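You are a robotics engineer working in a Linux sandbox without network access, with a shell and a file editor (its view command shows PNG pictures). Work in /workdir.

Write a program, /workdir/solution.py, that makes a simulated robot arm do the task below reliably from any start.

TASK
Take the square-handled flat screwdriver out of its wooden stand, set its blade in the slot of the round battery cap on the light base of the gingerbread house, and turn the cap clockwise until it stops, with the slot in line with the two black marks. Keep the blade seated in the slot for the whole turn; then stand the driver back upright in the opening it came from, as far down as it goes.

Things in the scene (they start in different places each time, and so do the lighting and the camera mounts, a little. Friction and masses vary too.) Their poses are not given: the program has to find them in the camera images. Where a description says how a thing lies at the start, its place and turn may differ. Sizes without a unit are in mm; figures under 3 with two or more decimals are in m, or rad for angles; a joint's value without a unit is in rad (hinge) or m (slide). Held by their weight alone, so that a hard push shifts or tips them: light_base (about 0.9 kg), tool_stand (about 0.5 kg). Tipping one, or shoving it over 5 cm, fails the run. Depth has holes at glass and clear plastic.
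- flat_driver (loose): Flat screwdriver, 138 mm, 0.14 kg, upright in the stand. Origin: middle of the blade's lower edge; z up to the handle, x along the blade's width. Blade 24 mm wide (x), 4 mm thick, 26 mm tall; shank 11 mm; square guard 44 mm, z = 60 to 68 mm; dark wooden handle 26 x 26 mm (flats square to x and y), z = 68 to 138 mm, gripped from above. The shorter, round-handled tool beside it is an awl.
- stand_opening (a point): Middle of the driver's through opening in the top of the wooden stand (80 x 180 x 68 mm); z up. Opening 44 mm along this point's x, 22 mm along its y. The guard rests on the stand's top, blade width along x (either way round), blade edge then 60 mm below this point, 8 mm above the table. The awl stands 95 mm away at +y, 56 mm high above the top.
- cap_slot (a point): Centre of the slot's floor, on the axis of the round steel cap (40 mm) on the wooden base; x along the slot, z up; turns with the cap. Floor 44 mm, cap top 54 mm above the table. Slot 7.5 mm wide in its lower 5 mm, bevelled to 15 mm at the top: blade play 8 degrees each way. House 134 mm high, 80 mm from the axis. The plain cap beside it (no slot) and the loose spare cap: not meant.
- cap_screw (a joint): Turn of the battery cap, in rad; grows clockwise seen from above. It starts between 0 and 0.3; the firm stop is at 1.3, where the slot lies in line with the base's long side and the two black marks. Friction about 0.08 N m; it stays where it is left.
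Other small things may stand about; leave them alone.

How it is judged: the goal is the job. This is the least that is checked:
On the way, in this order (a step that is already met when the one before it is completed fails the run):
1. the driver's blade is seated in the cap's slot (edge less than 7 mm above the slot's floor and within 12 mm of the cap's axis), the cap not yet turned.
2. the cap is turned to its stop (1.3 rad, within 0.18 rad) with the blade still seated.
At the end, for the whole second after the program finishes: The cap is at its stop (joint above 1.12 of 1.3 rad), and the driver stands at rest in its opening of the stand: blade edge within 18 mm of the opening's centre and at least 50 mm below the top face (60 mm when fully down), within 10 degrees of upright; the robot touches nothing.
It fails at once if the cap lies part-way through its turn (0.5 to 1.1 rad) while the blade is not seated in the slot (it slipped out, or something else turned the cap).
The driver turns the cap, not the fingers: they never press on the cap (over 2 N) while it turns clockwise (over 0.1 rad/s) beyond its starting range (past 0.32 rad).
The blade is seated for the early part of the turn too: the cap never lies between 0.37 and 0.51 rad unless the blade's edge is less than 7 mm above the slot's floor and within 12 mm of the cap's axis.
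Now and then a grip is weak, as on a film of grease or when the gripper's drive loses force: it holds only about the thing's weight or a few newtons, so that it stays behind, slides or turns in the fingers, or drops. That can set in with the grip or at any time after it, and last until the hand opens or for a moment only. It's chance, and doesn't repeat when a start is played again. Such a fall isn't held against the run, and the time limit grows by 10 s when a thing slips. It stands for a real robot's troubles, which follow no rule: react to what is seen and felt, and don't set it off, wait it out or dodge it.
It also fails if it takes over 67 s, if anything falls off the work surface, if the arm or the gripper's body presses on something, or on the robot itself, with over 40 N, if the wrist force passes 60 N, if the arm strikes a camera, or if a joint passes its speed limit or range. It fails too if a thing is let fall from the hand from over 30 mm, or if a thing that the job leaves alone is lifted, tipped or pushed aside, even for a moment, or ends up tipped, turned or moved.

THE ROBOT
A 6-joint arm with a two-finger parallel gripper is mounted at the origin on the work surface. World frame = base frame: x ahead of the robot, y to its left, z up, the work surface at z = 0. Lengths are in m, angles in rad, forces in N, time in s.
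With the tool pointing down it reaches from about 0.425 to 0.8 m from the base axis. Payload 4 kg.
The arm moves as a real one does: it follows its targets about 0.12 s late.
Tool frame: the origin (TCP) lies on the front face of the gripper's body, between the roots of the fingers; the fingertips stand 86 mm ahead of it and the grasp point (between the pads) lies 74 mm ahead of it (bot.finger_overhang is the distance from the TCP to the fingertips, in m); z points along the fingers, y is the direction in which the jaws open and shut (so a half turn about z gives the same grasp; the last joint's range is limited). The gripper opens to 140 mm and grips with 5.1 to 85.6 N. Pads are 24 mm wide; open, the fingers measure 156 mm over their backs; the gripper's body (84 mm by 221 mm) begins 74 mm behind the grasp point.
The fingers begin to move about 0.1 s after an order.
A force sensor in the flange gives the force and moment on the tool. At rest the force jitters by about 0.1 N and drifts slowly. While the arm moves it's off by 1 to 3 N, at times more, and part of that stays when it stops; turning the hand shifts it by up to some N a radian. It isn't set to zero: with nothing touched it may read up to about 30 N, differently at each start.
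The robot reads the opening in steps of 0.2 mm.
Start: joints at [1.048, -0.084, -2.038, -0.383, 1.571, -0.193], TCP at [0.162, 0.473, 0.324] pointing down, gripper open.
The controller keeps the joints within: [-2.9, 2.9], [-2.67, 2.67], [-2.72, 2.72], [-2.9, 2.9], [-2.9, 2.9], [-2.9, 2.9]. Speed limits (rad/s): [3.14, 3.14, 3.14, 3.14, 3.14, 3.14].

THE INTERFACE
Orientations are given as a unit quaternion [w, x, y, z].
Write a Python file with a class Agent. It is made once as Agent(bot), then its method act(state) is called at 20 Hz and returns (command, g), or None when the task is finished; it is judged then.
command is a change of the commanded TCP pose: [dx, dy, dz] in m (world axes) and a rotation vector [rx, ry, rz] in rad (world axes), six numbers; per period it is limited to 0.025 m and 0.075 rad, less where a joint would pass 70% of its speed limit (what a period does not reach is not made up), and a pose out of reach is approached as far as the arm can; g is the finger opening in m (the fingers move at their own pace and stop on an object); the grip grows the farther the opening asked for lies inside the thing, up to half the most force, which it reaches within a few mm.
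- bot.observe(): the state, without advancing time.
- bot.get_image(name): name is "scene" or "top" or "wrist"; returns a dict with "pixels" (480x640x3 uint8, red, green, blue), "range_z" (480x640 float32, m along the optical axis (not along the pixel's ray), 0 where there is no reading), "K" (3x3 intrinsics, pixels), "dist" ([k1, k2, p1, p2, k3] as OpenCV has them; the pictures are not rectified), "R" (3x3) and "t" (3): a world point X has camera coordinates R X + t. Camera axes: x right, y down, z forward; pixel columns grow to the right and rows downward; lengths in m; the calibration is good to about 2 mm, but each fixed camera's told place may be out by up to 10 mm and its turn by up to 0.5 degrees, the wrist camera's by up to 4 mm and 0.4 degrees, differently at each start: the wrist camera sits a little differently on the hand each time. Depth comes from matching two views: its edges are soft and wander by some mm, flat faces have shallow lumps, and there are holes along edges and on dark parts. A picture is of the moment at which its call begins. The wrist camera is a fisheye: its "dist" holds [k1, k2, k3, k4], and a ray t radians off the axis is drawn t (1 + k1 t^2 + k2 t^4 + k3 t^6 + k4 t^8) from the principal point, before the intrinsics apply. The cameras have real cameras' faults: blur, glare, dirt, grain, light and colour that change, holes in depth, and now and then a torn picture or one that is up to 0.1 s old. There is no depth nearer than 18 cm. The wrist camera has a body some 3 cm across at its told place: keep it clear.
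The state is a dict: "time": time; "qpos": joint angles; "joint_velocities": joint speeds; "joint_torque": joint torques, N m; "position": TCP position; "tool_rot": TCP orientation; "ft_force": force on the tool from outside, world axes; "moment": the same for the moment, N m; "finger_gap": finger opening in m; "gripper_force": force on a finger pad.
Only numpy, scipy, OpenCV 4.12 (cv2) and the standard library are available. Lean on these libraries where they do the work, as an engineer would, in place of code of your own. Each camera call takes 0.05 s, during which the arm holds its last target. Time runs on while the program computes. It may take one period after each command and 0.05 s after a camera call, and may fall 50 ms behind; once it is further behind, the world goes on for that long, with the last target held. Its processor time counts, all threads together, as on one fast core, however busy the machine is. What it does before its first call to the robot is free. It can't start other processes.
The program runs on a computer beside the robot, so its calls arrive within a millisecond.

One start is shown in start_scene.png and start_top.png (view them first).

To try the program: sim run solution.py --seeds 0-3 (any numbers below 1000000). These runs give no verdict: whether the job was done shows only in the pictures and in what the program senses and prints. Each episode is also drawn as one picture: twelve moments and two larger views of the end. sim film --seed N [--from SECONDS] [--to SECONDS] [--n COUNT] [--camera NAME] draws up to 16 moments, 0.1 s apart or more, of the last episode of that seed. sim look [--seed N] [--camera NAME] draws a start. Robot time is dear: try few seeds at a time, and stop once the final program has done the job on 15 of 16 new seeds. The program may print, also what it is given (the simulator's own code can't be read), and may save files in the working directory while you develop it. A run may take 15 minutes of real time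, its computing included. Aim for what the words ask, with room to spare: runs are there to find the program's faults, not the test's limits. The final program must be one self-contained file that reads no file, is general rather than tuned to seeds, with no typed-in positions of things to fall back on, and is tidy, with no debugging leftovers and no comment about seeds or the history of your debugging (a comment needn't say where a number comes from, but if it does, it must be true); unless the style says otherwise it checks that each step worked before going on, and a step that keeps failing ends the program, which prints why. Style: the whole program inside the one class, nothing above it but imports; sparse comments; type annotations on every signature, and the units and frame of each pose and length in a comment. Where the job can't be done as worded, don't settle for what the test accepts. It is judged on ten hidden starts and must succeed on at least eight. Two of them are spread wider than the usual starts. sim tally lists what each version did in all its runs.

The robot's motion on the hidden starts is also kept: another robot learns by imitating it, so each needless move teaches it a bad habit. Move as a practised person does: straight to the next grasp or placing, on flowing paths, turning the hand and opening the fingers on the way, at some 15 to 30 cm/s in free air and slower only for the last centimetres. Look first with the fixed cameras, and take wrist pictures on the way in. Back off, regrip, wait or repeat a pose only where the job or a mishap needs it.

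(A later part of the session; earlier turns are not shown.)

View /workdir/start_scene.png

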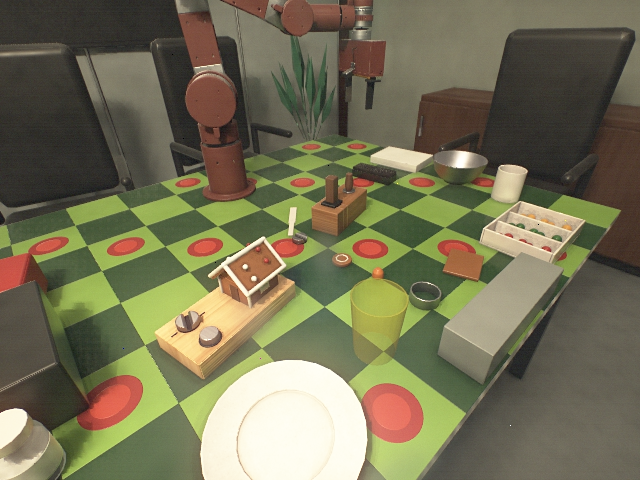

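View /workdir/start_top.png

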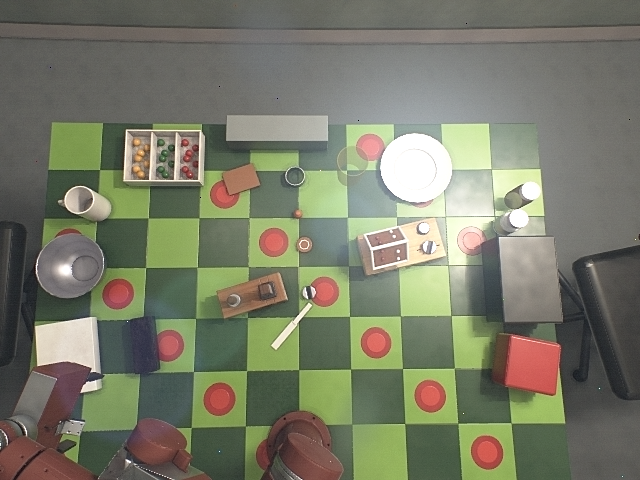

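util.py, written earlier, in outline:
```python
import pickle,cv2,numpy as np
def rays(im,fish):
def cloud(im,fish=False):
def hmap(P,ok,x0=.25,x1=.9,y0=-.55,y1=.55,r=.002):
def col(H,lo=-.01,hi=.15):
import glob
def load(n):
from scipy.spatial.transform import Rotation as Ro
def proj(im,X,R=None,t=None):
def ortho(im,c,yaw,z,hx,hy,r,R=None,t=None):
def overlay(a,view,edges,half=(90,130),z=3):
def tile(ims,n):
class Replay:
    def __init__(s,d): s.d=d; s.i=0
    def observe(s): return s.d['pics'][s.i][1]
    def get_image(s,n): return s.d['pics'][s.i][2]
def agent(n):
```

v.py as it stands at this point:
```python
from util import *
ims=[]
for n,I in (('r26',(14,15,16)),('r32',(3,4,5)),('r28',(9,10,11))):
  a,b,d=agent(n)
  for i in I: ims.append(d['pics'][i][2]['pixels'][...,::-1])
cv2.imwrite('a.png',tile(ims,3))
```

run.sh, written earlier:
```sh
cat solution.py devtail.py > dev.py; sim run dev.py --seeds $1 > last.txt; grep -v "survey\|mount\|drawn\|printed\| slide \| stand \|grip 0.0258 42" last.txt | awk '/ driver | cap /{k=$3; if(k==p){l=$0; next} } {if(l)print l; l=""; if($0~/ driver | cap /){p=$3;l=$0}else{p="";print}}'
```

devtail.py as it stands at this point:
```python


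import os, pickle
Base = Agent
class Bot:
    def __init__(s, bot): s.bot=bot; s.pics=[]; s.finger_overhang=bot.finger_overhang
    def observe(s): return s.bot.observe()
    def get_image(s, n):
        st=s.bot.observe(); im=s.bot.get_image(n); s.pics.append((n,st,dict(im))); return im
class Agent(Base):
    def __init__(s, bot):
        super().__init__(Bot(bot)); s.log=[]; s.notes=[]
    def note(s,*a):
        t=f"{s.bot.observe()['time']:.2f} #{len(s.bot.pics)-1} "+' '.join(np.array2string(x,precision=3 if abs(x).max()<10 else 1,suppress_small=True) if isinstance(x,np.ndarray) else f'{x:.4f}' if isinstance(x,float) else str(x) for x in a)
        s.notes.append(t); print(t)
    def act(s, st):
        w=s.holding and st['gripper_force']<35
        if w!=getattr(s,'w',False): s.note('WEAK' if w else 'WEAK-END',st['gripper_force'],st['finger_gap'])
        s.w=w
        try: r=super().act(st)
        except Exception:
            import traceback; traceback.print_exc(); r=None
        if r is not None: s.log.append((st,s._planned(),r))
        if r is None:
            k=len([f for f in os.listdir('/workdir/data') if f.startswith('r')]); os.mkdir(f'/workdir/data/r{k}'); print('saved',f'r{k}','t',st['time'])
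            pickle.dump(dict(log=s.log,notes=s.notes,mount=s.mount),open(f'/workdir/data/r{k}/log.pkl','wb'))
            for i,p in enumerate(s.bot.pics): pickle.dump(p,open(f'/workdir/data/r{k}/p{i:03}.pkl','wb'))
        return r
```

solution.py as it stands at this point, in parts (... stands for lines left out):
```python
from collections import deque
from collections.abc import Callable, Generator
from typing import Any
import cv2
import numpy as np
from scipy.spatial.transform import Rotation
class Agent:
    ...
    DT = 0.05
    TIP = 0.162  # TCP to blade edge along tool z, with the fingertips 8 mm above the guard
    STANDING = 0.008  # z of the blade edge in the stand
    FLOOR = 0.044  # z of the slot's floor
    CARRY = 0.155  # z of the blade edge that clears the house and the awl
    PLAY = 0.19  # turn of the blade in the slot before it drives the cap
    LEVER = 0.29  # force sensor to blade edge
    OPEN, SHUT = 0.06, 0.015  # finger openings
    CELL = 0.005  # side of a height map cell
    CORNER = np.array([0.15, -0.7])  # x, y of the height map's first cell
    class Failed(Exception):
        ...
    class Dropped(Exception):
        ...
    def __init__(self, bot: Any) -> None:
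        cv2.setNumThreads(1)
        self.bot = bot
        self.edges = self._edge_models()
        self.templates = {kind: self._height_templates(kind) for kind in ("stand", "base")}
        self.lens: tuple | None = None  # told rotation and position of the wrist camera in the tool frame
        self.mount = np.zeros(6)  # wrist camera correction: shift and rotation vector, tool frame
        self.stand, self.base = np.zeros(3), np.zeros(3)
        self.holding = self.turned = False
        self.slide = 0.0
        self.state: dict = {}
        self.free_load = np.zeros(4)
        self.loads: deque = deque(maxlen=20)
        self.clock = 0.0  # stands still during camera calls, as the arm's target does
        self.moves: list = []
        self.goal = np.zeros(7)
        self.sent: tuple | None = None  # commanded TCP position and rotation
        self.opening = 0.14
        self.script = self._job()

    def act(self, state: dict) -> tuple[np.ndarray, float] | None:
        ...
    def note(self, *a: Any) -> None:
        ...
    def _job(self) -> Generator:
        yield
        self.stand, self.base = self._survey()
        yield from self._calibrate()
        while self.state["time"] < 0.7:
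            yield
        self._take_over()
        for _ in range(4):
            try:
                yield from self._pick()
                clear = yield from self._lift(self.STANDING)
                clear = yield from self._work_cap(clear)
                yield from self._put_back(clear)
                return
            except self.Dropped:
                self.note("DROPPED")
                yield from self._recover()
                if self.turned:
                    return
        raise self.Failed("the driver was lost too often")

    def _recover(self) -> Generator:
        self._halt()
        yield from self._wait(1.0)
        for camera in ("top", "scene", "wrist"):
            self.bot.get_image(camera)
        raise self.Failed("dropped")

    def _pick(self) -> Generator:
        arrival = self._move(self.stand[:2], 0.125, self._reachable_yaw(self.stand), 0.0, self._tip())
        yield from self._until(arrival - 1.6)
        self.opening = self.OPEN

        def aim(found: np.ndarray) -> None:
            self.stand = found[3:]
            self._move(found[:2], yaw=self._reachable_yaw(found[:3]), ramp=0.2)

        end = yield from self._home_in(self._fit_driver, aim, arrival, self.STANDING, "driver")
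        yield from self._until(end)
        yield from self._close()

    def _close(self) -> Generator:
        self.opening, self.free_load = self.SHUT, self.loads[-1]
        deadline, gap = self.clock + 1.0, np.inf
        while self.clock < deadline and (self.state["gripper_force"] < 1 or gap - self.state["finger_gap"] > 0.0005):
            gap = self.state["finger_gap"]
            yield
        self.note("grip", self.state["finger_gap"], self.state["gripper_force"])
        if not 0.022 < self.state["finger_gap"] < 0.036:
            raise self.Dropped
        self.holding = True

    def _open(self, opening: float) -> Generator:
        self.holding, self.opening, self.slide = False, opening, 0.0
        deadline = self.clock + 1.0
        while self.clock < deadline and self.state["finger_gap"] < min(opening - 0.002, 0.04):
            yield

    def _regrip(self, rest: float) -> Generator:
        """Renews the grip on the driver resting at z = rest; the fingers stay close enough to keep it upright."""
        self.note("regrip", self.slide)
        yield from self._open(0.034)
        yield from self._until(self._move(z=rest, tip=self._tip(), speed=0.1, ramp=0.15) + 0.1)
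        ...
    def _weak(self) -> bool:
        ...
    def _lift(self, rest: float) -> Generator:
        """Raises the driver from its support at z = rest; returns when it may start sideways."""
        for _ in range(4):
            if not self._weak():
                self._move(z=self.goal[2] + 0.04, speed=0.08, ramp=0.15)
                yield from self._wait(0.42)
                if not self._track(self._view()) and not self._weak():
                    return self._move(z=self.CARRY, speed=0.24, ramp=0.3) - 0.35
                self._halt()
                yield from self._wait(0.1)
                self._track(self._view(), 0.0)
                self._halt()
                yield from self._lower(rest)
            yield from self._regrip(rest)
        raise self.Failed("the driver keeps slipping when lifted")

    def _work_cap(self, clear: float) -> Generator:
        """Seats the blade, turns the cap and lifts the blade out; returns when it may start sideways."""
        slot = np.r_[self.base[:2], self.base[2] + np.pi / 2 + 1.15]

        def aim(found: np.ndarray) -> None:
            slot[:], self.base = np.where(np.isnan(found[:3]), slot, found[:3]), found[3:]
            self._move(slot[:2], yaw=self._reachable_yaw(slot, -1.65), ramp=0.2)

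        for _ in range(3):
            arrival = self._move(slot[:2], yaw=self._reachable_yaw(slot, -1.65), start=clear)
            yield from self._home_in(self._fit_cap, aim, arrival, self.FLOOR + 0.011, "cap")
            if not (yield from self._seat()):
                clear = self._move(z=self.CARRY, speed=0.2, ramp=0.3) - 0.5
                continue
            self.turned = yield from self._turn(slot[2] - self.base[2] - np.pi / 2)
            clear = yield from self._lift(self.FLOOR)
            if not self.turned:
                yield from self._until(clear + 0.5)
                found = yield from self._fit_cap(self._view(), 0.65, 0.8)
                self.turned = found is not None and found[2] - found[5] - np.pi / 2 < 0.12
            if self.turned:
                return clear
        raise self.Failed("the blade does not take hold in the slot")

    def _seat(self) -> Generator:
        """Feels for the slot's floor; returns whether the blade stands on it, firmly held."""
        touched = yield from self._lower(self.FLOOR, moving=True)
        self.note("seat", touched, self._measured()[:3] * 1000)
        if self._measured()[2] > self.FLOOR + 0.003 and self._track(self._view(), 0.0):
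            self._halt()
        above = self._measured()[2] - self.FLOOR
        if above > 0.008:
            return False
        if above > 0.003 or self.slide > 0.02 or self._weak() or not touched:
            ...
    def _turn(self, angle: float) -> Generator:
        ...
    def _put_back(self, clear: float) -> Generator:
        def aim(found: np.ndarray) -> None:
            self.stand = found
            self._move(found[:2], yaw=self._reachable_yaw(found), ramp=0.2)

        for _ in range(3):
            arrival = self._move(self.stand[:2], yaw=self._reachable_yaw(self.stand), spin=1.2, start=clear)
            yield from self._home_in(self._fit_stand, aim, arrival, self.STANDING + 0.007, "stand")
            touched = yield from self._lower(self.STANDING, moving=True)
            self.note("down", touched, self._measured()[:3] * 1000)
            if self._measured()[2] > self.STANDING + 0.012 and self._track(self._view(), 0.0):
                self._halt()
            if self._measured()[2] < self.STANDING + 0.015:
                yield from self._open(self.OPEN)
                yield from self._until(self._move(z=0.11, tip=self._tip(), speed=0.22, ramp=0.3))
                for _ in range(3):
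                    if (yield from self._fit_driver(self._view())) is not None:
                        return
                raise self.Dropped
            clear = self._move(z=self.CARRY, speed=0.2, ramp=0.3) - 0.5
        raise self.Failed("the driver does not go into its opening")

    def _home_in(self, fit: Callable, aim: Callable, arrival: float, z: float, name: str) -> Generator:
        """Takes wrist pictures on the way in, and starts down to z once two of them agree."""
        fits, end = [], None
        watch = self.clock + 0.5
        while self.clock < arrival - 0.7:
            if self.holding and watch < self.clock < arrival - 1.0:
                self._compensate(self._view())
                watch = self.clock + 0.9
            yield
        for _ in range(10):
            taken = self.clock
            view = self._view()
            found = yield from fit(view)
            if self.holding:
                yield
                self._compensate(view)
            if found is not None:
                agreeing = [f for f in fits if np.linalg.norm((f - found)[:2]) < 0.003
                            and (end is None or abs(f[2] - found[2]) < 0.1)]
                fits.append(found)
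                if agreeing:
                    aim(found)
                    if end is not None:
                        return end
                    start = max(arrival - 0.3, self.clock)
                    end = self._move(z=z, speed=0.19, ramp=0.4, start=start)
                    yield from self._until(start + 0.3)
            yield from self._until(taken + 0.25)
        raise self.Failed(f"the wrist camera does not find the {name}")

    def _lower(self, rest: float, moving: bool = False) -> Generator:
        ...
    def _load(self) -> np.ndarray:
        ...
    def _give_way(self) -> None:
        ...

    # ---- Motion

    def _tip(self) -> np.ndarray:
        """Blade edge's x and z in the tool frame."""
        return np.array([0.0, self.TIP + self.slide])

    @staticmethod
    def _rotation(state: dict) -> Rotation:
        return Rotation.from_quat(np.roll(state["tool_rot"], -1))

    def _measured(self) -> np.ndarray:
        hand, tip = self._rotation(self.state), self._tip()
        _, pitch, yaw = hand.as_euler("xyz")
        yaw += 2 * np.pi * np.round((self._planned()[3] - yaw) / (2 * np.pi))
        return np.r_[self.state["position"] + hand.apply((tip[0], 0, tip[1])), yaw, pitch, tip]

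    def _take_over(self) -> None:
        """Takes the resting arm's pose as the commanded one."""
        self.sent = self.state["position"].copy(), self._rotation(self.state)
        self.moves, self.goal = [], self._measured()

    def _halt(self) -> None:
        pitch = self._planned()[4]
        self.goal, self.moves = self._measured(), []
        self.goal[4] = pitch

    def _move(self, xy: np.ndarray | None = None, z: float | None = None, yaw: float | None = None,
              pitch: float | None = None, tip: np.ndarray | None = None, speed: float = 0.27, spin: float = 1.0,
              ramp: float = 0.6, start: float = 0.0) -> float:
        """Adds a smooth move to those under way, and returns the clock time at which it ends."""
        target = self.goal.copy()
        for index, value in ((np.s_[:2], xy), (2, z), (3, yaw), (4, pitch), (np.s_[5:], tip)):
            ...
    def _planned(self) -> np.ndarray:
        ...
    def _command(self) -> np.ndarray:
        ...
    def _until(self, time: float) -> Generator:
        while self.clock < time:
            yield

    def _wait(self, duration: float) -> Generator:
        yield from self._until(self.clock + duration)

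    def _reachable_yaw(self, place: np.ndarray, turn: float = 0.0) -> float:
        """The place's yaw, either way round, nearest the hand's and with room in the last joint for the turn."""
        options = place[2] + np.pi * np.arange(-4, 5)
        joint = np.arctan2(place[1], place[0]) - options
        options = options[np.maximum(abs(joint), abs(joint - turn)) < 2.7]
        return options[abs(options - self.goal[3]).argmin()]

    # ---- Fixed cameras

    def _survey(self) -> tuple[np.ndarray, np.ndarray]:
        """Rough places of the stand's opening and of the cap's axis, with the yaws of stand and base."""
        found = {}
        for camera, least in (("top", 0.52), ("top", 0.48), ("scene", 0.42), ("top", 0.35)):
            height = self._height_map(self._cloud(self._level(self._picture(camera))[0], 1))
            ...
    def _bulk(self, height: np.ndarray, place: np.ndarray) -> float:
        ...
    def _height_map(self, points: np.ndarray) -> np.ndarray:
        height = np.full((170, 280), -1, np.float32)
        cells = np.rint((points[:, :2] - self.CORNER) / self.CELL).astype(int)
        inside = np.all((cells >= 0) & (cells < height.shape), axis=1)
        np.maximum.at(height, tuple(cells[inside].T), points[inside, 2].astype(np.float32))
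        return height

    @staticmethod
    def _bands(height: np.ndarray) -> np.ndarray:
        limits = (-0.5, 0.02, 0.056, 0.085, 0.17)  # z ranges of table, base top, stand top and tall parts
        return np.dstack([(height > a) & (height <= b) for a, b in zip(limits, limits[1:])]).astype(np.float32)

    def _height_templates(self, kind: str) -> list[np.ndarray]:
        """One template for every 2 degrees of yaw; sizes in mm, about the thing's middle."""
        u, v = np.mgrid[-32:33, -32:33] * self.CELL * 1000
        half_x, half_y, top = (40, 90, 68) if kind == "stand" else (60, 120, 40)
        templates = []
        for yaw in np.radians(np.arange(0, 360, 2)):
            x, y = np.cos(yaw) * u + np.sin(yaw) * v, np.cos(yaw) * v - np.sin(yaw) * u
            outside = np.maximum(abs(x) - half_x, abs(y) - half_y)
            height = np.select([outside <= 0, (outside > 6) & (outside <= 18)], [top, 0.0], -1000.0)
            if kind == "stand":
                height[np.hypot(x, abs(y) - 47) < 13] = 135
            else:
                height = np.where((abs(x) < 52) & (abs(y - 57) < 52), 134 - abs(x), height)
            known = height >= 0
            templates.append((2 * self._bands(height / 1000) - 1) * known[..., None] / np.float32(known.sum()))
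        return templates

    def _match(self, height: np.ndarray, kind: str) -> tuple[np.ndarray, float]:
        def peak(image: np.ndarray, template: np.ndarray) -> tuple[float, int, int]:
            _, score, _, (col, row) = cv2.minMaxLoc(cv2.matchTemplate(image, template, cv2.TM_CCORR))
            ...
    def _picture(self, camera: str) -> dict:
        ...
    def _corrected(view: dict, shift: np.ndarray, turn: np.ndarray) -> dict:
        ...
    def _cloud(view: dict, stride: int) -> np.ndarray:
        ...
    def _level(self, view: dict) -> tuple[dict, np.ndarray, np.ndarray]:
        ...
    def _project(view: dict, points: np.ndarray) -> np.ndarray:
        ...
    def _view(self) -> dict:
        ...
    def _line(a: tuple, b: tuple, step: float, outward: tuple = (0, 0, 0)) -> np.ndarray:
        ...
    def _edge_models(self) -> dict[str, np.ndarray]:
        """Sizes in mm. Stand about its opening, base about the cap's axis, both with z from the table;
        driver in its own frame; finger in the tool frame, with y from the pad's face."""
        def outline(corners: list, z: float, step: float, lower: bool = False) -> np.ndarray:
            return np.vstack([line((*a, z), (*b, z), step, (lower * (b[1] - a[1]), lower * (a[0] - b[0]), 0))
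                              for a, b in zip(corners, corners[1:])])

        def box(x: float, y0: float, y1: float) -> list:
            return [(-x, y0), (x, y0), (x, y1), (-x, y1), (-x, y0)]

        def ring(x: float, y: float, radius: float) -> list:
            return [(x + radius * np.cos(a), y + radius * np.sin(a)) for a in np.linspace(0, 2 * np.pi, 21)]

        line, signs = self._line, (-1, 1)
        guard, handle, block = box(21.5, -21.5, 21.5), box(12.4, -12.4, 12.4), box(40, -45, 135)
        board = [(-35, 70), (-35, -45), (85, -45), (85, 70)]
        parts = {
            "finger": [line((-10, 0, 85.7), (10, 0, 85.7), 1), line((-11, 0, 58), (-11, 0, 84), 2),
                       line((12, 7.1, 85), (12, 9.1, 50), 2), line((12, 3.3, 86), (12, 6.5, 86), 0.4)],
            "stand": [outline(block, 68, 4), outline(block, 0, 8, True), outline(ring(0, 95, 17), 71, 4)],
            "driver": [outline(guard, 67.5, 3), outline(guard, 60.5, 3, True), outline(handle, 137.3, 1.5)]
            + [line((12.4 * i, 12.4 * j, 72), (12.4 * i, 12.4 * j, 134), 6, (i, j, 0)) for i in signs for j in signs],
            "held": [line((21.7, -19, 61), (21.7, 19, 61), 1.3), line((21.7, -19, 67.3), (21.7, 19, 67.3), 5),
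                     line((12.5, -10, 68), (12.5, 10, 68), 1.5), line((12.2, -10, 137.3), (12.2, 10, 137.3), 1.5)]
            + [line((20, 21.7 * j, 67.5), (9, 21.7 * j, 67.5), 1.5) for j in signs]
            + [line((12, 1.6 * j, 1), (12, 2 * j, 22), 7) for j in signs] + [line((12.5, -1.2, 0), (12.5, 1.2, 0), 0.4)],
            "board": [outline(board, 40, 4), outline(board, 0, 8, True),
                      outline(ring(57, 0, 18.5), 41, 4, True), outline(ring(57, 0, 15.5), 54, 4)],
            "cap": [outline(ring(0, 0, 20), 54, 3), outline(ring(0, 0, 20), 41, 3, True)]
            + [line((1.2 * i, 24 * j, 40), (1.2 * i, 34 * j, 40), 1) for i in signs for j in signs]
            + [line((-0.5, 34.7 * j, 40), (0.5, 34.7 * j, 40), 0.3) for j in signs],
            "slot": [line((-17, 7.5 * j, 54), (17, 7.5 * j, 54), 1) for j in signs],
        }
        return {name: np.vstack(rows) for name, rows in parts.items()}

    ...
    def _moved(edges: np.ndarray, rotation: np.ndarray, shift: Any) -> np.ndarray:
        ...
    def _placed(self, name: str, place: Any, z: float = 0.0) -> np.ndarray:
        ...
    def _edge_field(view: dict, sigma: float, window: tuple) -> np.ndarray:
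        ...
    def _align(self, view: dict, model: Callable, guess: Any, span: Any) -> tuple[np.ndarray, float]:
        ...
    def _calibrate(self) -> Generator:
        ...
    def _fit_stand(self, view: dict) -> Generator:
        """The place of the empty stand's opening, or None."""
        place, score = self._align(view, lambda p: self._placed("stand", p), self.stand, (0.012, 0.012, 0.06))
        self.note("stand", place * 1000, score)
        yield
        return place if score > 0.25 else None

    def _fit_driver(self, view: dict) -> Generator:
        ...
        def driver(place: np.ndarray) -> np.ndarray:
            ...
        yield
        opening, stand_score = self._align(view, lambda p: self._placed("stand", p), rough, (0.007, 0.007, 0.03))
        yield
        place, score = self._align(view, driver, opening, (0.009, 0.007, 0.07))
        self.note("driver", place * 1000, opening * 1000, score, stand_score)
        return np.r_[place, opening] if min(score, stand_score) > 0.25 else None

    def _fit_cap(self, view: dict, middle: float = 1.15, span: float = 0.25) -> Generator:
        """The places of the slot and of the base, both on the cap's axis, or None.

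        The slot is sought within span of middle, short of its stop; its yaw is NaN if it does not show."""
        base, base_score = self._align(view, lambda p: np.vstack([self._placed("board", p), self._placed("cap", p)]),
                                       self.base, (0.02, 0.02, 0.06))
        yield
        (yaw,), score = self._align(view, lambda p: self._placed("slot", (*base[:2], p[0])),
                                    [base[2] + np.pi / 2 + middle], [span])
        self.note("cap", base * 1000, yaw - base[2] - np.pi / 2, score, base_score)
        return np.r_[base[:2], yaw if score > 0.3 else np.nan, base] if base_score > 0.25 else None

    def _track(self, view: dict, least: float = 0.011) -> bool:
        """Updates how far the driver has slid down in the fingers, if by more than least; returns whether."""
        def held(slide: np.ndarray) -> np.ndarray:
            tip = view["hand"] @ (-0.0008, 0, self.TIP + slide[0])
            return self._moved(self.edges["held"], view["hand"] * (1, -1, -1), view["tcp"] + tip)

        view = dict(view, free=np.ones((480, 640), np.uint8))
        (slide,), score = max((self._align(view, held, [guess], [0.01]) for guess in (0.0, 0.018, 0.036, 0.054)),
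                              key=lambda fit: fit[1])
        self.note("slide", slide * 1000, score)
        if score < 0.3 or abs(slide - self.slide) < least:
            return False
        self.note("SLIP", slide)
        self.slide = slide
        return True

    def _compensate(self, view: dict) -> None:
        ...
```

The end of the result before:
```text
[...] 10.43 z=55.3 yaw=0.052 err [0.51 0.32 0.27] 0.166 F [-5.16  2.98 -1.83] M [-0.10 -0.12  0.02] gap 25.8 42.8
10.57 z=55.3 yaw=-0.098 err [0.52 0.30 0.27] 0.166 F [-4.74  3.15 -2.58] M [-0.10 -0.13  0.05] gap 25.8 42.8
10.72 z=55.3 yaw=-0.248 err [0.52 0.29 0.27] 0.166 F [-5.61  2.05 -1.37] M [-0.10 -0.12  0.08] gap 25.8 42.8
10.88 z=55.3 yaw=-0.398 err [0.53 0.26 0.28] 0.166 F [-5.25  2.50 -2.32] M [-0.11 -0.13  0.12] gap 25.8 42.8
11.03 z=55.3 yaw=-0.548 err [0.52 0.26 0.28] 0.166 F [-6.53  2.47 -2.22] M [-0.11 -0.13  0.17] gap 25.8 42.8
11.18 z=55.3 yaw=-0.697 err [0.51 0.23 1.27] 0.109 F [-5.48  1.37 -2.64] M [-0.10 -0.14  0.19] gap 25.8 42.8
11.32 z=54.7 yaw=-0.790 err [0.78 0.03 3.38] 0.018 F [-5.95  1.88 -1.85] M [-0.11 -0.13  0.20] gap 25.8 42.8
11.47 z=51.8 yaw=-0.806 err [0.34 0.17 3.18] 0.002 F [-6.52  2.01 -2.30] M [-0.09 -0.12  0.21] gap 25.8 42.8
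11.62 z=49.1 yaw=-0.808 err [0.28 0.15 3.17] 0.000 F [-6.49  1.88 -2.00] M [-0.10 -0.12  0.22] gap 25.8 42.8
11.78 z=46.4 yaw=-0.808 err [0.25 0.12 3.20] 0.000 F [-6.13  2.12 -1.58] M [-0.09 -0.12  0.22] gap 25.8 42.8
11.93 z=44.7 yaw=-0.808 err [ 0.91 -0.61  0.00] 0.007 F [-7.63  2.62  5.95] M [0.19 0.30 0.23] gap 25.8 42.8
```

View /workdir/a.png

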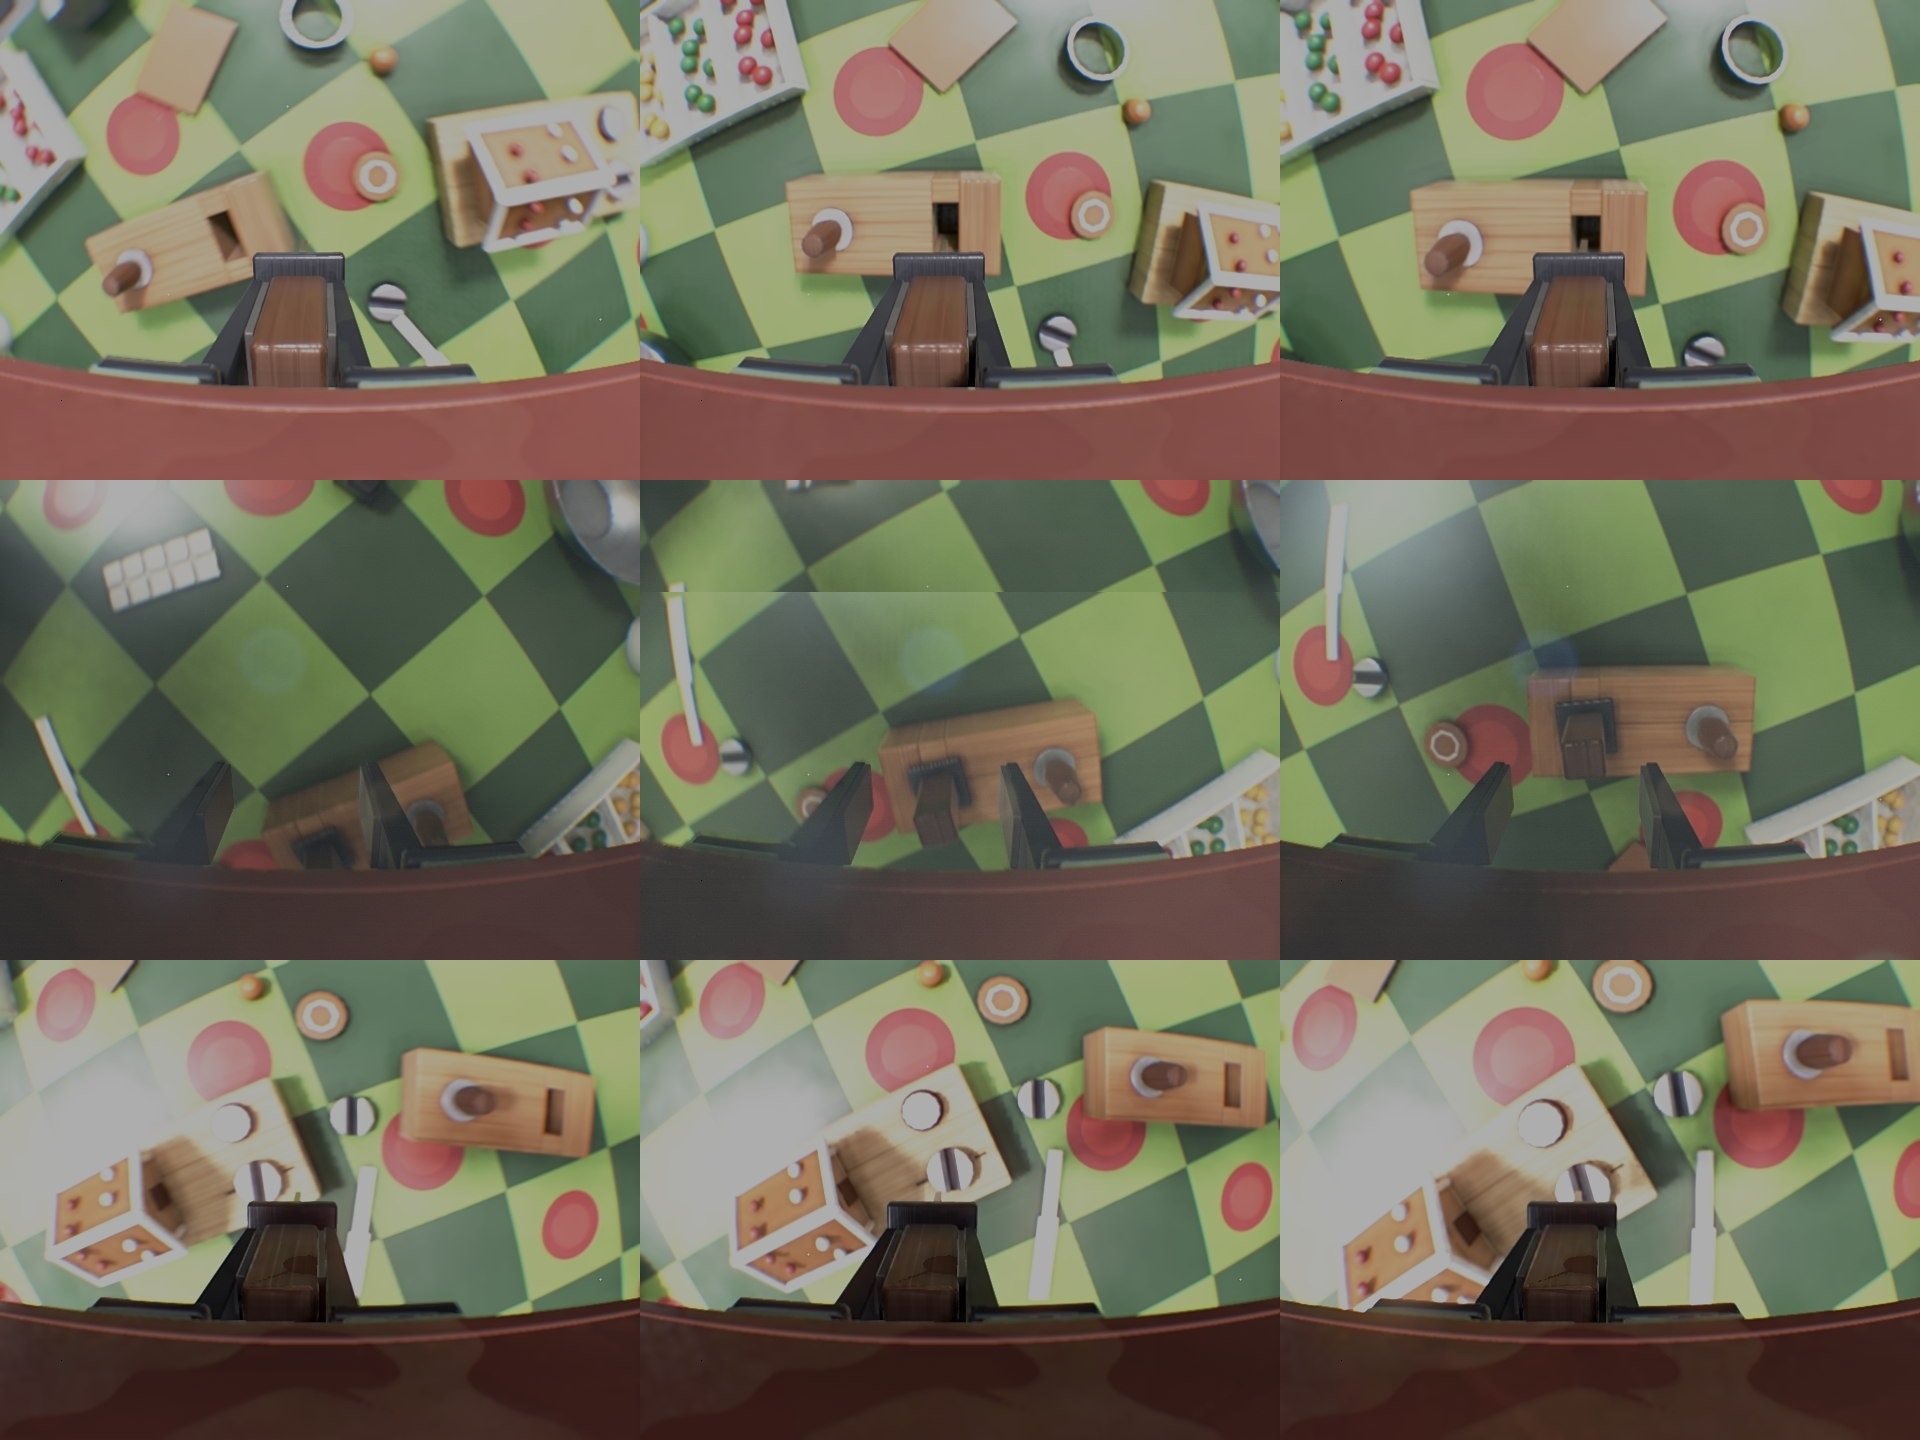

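```bash
cd /workdir; python3 - <<'E'
s=open('solution.py').read()
def rep(a,b):
    global s
    assert s.count(a)>=1,a
    s=s.replace(a,b)
def cut(a,b,new):
    global s
    i=s.index(a); j=s.index(b,i) if b else len(s)
    s=s[:i]+new+s[j:]
cut("    def _fit_cap(self","    def _track",'''    def _fit_cap(self, view: dict) -> Generator:
        """The places of the slot and of the base, both on the cap's axis, or None."""
        base, score = self._align(view, lambda p: np.vstack([self._placed("board", p), self._placed("cap", p)]),
                                  self.base, (0.02, 0.02, 0.06))
        yield
        # The slot's edges all run one way, so the gradient over the cap's top gives its direction.
        x, y = np.mgrid[-20:21, -20:21] * 0.0008
        top = np.c_[base[0] + x.ravel(), base[1] + y.ravel(), np.full(x.size, self.FLOOR + 0.01)]
        uv = self._project(view, top).reshape(41, 41, 2).astype(np.float32)
        grey = cv2.remap(view["pixels"], uv, None, cv2.INTER_LINEAR).mean(2)
        free = cv2.erode(cv2.remap(view["free"], uv, None, cv2.INTER_NEAREST), np.ones((7, 7)))
        gx, gy = np.gradient(cv2.GaussianBlur(grey, (0, 0), 1.0))
        stripes = ((gx + 1j * gy) ** 2)[(np.hypot(x, y) < 0.014) & (free > 0)]
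        clear = len(stripes) > 300 and abs(stripes.sum()) > 0.7 * abs(stripes).sum()
        short = (np.angle(stripes.sum()) / 2 - base[2] + 0.9) % np.pi - 0.9
        self.note("cap", base * 1000, short, len(stripes), abs(stripes.sum()) / (abs(stripes).sum() + 1e-9), score)
        return np.r_[base[:2], base[2] + np.pi / 2 + short if clear else np.nan, base] if score > 0.25 else None

''')
cut('''            "slot": [line''','''        }
        return {name''','')
rep('''            "driver": [outline(guard''','''            "opening": [outline(box(22, -11, 11), 68, 1)],
            "driver": [outline(guard''')
rep('''        place, score = self._align(view, lambda p: self._placed("stand", p), self.stand, (0.012, 0.012, 0.06))''','''        place, score = self._align(view, lambda p: np.vstack([self._placed("stand", p), self._placed("opening", p)]),
                                   self.stand, (0.012, 0.012, 0.04))''')
rep("self._fit_cap(self._view(), 0.65, 0.8)","self._fit_cap(self._view())")
open('solution.py','w').write(s)
E
cat > v.py <<'E'
from util import *
import re
np.set_printoptions(linewidth=220,suppress=True,precision=1)
for k in range(17,33):
  a,b,d=agent(f'r{k}'); o=[];so=[]
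  def note(*x):
      if x[0]=='cap': o.append(f'{x[2]:.2f}({x[3]},{x[4]:.2f})')
      if x[0]=='stand': so.append(f'{(x[1]-a.stand*1000)[:2]}{x[2]:.2f}')
  a.note=note
  num=lambda t:np.array([float(x) for x in re.findall(r'\[(.*?)\]',t)[-1].split()])/1000
  a.base=num([t for t in d['notes'] if ' cap ' in t][-1]); a.stand=num([t for t in d['notes'] if ' driver ' in t][-1]);a.holding=True
  for t in d['notes']:
    b.i=int(t.split()[1][1:])
    if ' cap ' in t: drain(a._fit_cap(a._view()))
    if ' stand ' in t and 'survey' not in t: drain(a._fit_stand(a._view()))
    if ' stop ' in t:
        for j in (1,2): b.i+=1; drain(a._fit_cap(a._view()))
  print(k,*o,'\n      ',*so)
E
python3 v.py
```

```text
17 0.27(0,0.00) 0.24(0,0.00) 1.16(855,1.00) 1.16(429,1.00) -0.04(31,1.00) -0.01(698,1.00) 
       [ 2.3 -3. ]0.49 [ 1.2 -2.5]0.51 [ 0.9 -0.2]0.59
18 1.08(973,0.96) 1.11(973,0.97) 1.08(783,0.99) -0.01(24,0.98) -0.00(691,0.99) 
       [-3.7 -2.1]0.56 [-1.6 -1.2]0.59 [ 0.2 -0.5]0.57
19 1.00(973,1.00) 1.01(973,1.00) 1.03(637,1.00) 0.05(27,0.88) 0.00(724,1.00) 
       [ 2.9 -2.3]0.47 [ 1.1 -0.9]0.45 [0.4 0.2]0.50 [0.2 0. ]0.53
20 1.09(973,0.99) 1.09(973,0.98) 1.07(879,0.99) -0.00(44,0.99) 0.00(738,0.99) 
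       [-0.5 -1. ]0.53 [-0.4 -0. ]0.50 [ 0.  -0.2]0.52
21 0.98(973,1.00) 0.99(973,1.00) 1.00(817,1.00) 0.02(18,0.99) 0.01(751,0.99) 
       [ 1.6 -0.9]0.60 [0.5 0.2]0.59 [-0.5 -0.2]0.65
22 1.13(973,1.00) 1.11(973,0.99) 1.11(796,0.99) 0.02(30,0.99) -0.02(718,0.99) 
       [-1.5 -0.8]0.59 [-0.5 -1.2]0.57 [ 0.4 -0.7]0.58
23 1.03(973,1.00) 1.04(973,0.99) 1.00(850,0.99) -0.02(47,0.97) -0.04(775,0.99) 
       [-0.9 -1.4]0.51 [-0.2 -1.3]0.51 [0.5 0. ]0.57
24 1.29(973,0.99) 1.30(673,1.00) 1.28(730,1.00) 1.26(334,1.00) -0.02(67,0.99) -0.01(731,1.00) 
       [-2.7 -1.7]0.56 [-1.4 -0.7]0.59 [0. 0.]0.56
25 1.28(973,0.99) 1.29(165,0.99) 1.22(765,1.00) -0.02(31,0.99) -0.02(783,1.00) 
       [ 1.9 -1.9]0.53 [0.7 0. ]0.52 [0.  0.2]0.59 [0.4 0. ]0.61
26 1.14(973,1.00) 1.14(973,0.99) 1.17(712,1.00) 0.07(19,0.74) -0.00(792,1.00) 
       [ 1.6 -2.2]0.50 [ 0.8 -0.8]0.46 [ 0.  -0.2]0.50 [-0.2  0. ]0.48
27 1.22(973,1.00) 1.22(973,1.00) 1.20(822,1.00) -0.01(42,0.91) 0.01(686,1.00) 
       [-0.9  0. ]0.53 [-0.5  0.5]0.52 [0.4 0.6]0.59
28 1.31(973,0.99) 1.32(713,1.00) 1.30(940,0.99) 1.29(265,1.00) 0.04(13,1.00) -0.01(575,0.99) 
       [ 1.  -2.4]0.48 [ 0.7 -0.2]0.53 [0.2 0. ]0.59
29 1.05(973,0.97) 1.06(973,1.00) 1.06(771,1.00) 0.06(39,0.42) -0.00(799,1.00) 
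       [ 1.3 -0.3]0.51 [0.9 0.2]0.52 [ 0.8 -0.5]0.52
30 1.25(973,0.98) 1.28(973,0.92) 1.26(810,0.97) 0.44(15,0.57) 0.00(713,0.99) 
       [1.3 0.2]0.46 [1.  0.2]0.48 [0.7 0. ]0.48
31 1.03(973,1.00) 1.02(973,1.00) 1.03(782,1.00) 0.03(64,0.98) -0.01(778,1.00) 
       [-0.3 -0.5]0.51 [ 0.5 -1.2]0.50 [ 0.7 -0.2]0.52
32 1.14(973,1.00) 1.13(973,1.00) 1.15(965,0.99) 0.00(28,0.99) 0.01(777,1.00) 
       [ 2.6 -1.6]0.47 [ 1.8 -0.5]0.48 [0.9 0.2]0.51
```

```bash
cd /workdir; python3 - <<'E'
s=open('solution.py').read()
def rep(a,b):
    global s
    assert s.count(a)>=1,a
    s=s.replace(a,b)
def cut(a,b,new):
    global s
    i=s.index(a); j=s.index(b,i) if b else len(s)
    s=s[:i]+new+s[j:]
cut("    def _reachable_yaw","    # ---- Fixed",'''    @staticmethod
    def _yaw_options(place: np.ndarray, turn: float = 0.0) -> np.ndarray:
        """The place's yaw, either way round, as far as the last joint has room for it and for the turn."""
        options = place[2] + np.pi * np.arange(-4, 5)
        joint = np.arctan2(place[1], place[0]) - 0.2 - options
        return options[np.maximum(abs(joint), abs(joint - turn)) < 2.7]

    @staticmethod
    def _nearest(yaw: float, to: float) -> float:
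        """The yaw, either way round."""
        return yaw + np.pi * round((to - yaw) / np.pi)

    def _plan_yaws(self) -> None:
        """Chooses the hand's yaws at the stand and at the slot for the least turning over the whole job."""
        slot = self.base + (0, 0, np.pi / 2 + 1.15)
        _, self.stand_yaw, self.slot_yaw = min(
            (abs(a - self.goal[3]) + abs(b - a) + abs(a - b + 1.35) + 0.3 * abs(a), a, b)
            for a in self._yaw_options(self.stand) for b in self._yaw_options(slot, -1.55))

''')
rep("        self._take_over()\n","        self._take_over()\n        self._plan_yaws()\n")
rep("        self.holding = self.turned = False\n","        self.stand_yaw = self.slot_yaw = 0.0\n        self.holding = self.turned = False\n")
rep("0.125, self._reachable_yaw(self.stand), 0.0","0.125, self.stand_yaw, 0.0")
rep("yaw=self._reachable_yaw(found[:3])","yaw=self._nearest(found[2], self.stand_yaw)")
rep("yaw=self._reachable_yaw(found)","yaw=self._nearest(found[2], self.stand_yaw)")
rep("yaw=self._reachable_yaw(self.stand)","yaw=self._nearest(self.stand[2], self.stand_yaw)")
cut("        slot = np.r_[self.base[:2], self.base[2] + np.pi / 2 + 1.15]","    def _seat",'''        def aim(found: np.ndarray) -> None:
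            self.base = found[3:]
            if not np.isnan(found[2]):
                self.slot_yaw = self._nearest(found[2], self.slot_yaw)
            self._move(self.base[:2], yaw=self.slot_yaw, ramp=0.2)

        for _ in range(3):
            arrival = self._move(self.base[:2], yaw=self.slot_yaw, start=clear)
            yield from self._home_in(self._fit_cap, aim, arrival, self.FLOOR + 0.011, "cap")
            if not (yield from self._seat()):
                clear = self._move(z=self.CARRY, speed=0.2, ramp=0.3) - 0.5
                continue
            self.turned = yield from self._turn((self.slot_yaw - self.base[2] - np.pi / 2) % np.pi)
            clear = yield from self._lift(self.FLOOR)
            yield from self._until(clear)
            view = self._view()
            found = yield from self._fit_cap(view)
            self._compensate(view)
            if found is not None and not np.isnan(found[2]):
                self.turned = found[2] - found[5] - np.pi / 2 < (0.3 if self.turned else 0.1)
            if self.turned:
                return clear
        raise self.Failed("the blade does not take hold in the slot")

''')
rep("watch = self.clock + 0.5","watch = self.clock + (0.9 if self.turned else 0.5)")
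rep('''        self._halt()
        yield from self._wait(1.0)
        for camera in''','''        self._halt()
        spot = self.goal[:2].copy()
        self.opening, self.slide = self.OPEN, 0.0
        raised = self._move(z=self.CARRY, tip=self._tip(), ramp=0.3)
        back = spot * (1 - 0.08 / np.linalg.norm(spot))
        yield from self._until(self._move(back, yaw=np.arctan2(spot[1], spot[0]), start=raised - 0.3) + 0.2)
        for camera in''')
open('solution.py','w').write(s)

s=open('devtail.py').read()
rep('''        try: r=super()''','''        real=st; g=None
        inj=getattr(s,'inj',None)
        if inj is None:
            inj=s.inj=open('/workdir/inject.txt').read().split(); s.t0=None; s.done=False
        if inj and not s.done:
            kind,when,delay,dur=inj[0],inj[1],float(inj[2]),float(inj[3])
            if s.t0 is None and any(f' {when} ' in n for n in s.notes): s.t0=st['time']+delay
            if s.t0 is not None and st['time']>=s.t0:
                if s.opening>.02 or st['time']>s.t0+dur: s.done=True; s.note('INJ-END')
                elif kind=='soft': g=.0258
                else:
                    g=.0268
                    st=dict(st,gripper_force=42.,finger_gap=.0258)
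        try: r=super()''')
rep('''        if r is not None: s.log''','''        st=real
        if r is not None and g is not None: r=(r[0],g)
        if r is not None: s.log''')
open('devtail.py','w').write(s)
E
echo "slick grip 2.0 0.5" > inject.txt; bash run.sh 29-32; cat > v.py <<'E'
from util import *
import sys
ims=[]
for k in sys.argv[1:]:
  a,b,d=agent(k); b.i=len(d['pics'])-1; v=a._view(); P,ok=cloud({**v,'t':-v['R']@v['eye']},True)
  ims+=[v['pixels'][...,::-1],col(np.where(ok,P[...,2],-1),-.005,.08),d['pics'][-3][2]['pixels'][...,::-1]]
cv2.imwrite('a.png',tile(ims,3))
E
python3 v.py r33 r34 r35 r36
```

View /workdir/a.png

```text
seed 29: ran (10.71 s, 0.11 s of it while the program computed)
  peaks (forces smoothed over 0.04 s; joint_speed as a share of its limit): {'wrist_N': 5.09, 'joint_speed': 0.24}
    3.81 #5 driver [573.2  67.  -32.5] [ 574.7   64.3 -121.7] 0.5038 0.4791
    6.86 #8 cap [ 409.9 -185.1 -239.5] 1.0475 973 0.9325 0.5681
    7.01 #8 WEAK 0.0559 0.0265
    7.21 #9 cap [ 409.8 -185.4 -238.9] 1.0104 973 0.9131 0.5969
    7.36 #9 INJ-END
    7.56 #9 DROPPED
    7.61 #9 WEAK-END 0.0000 0.0158
    Giving up: dropped.
    saved r35 t 9.2583
seed 30: ran (10.19 s, 0.09 s of it while the program computed)
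  peaks (forces smoothed over 0.04 s; joint_speed as a share of its limit): {'wrist_N': 9.17, 'joint_speed': 0.26}
    3.24 #5 driver [ 461.   285.  -360.4] [ 460.   286.6 -406.3] 0.4889 0.4010
    4.19 #5 grip 0.0259 42.6393
    6.44 #8 WEAK 0.2042 0.0265
    6.79 #8 INJ-END
    6.99 #8 DROPPED
    7.04 #8 WEAK-END 0.0000 0.0158
    Giving up: dropped.
    saved r33 t 8.7417
seed 31: ran (12.43 s, 0.08 s of it while the program computed)
  peaks (forces smoothed over 0.04 s; joint_speed as a share of its limit): {'wrist_N': 4.91, 'joint_speed': 0.27}
    5.48 #6 driver [ 584.1 -362.  -296.5] [ 583.  -362.5 -347.3] 0.4424 0.4483
    8.63 #8 WEAK 0.0000 0.0265
    8.78 #9 cap [503.6   7.3 -33.2] 1.2326 973 0.9770 0.5823
    8.83 #9 SLIP 0.0365
    9.08 #10 INJ-END
    9.08 #10 cap [502.5   7.7 -43. ] 1.2911 304 0.9882 0.5792
    9.28 #10 DROPPED
    9.33 #10 WEAK-END 0.0000 0.0158
    Giving up: dropped.
    saved r36 t 10.9833
seed 32: ran (11.47 s, 0.07 s of it while the program computed)
  peaks (forces smoothed over 0.04 s; joint_speed as a share of its limit): {'wrist_N': 5.26, 'joint_speed': 0.33}
    4.38 #5 driver [ 480.7 -206.4  169.5] [ 480.2 -205.1  150.3] 0.4600 0.5032
    7.58 #8 WEAK 0.0771 0.0265
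    7.92 #8 INJ-END
    8.18 #9 DROPPED
    8.22 #9 WEAK-END 0.0000 0.0153
    Giving up: dropped.
    saved r34 t 10.025
4 run
```

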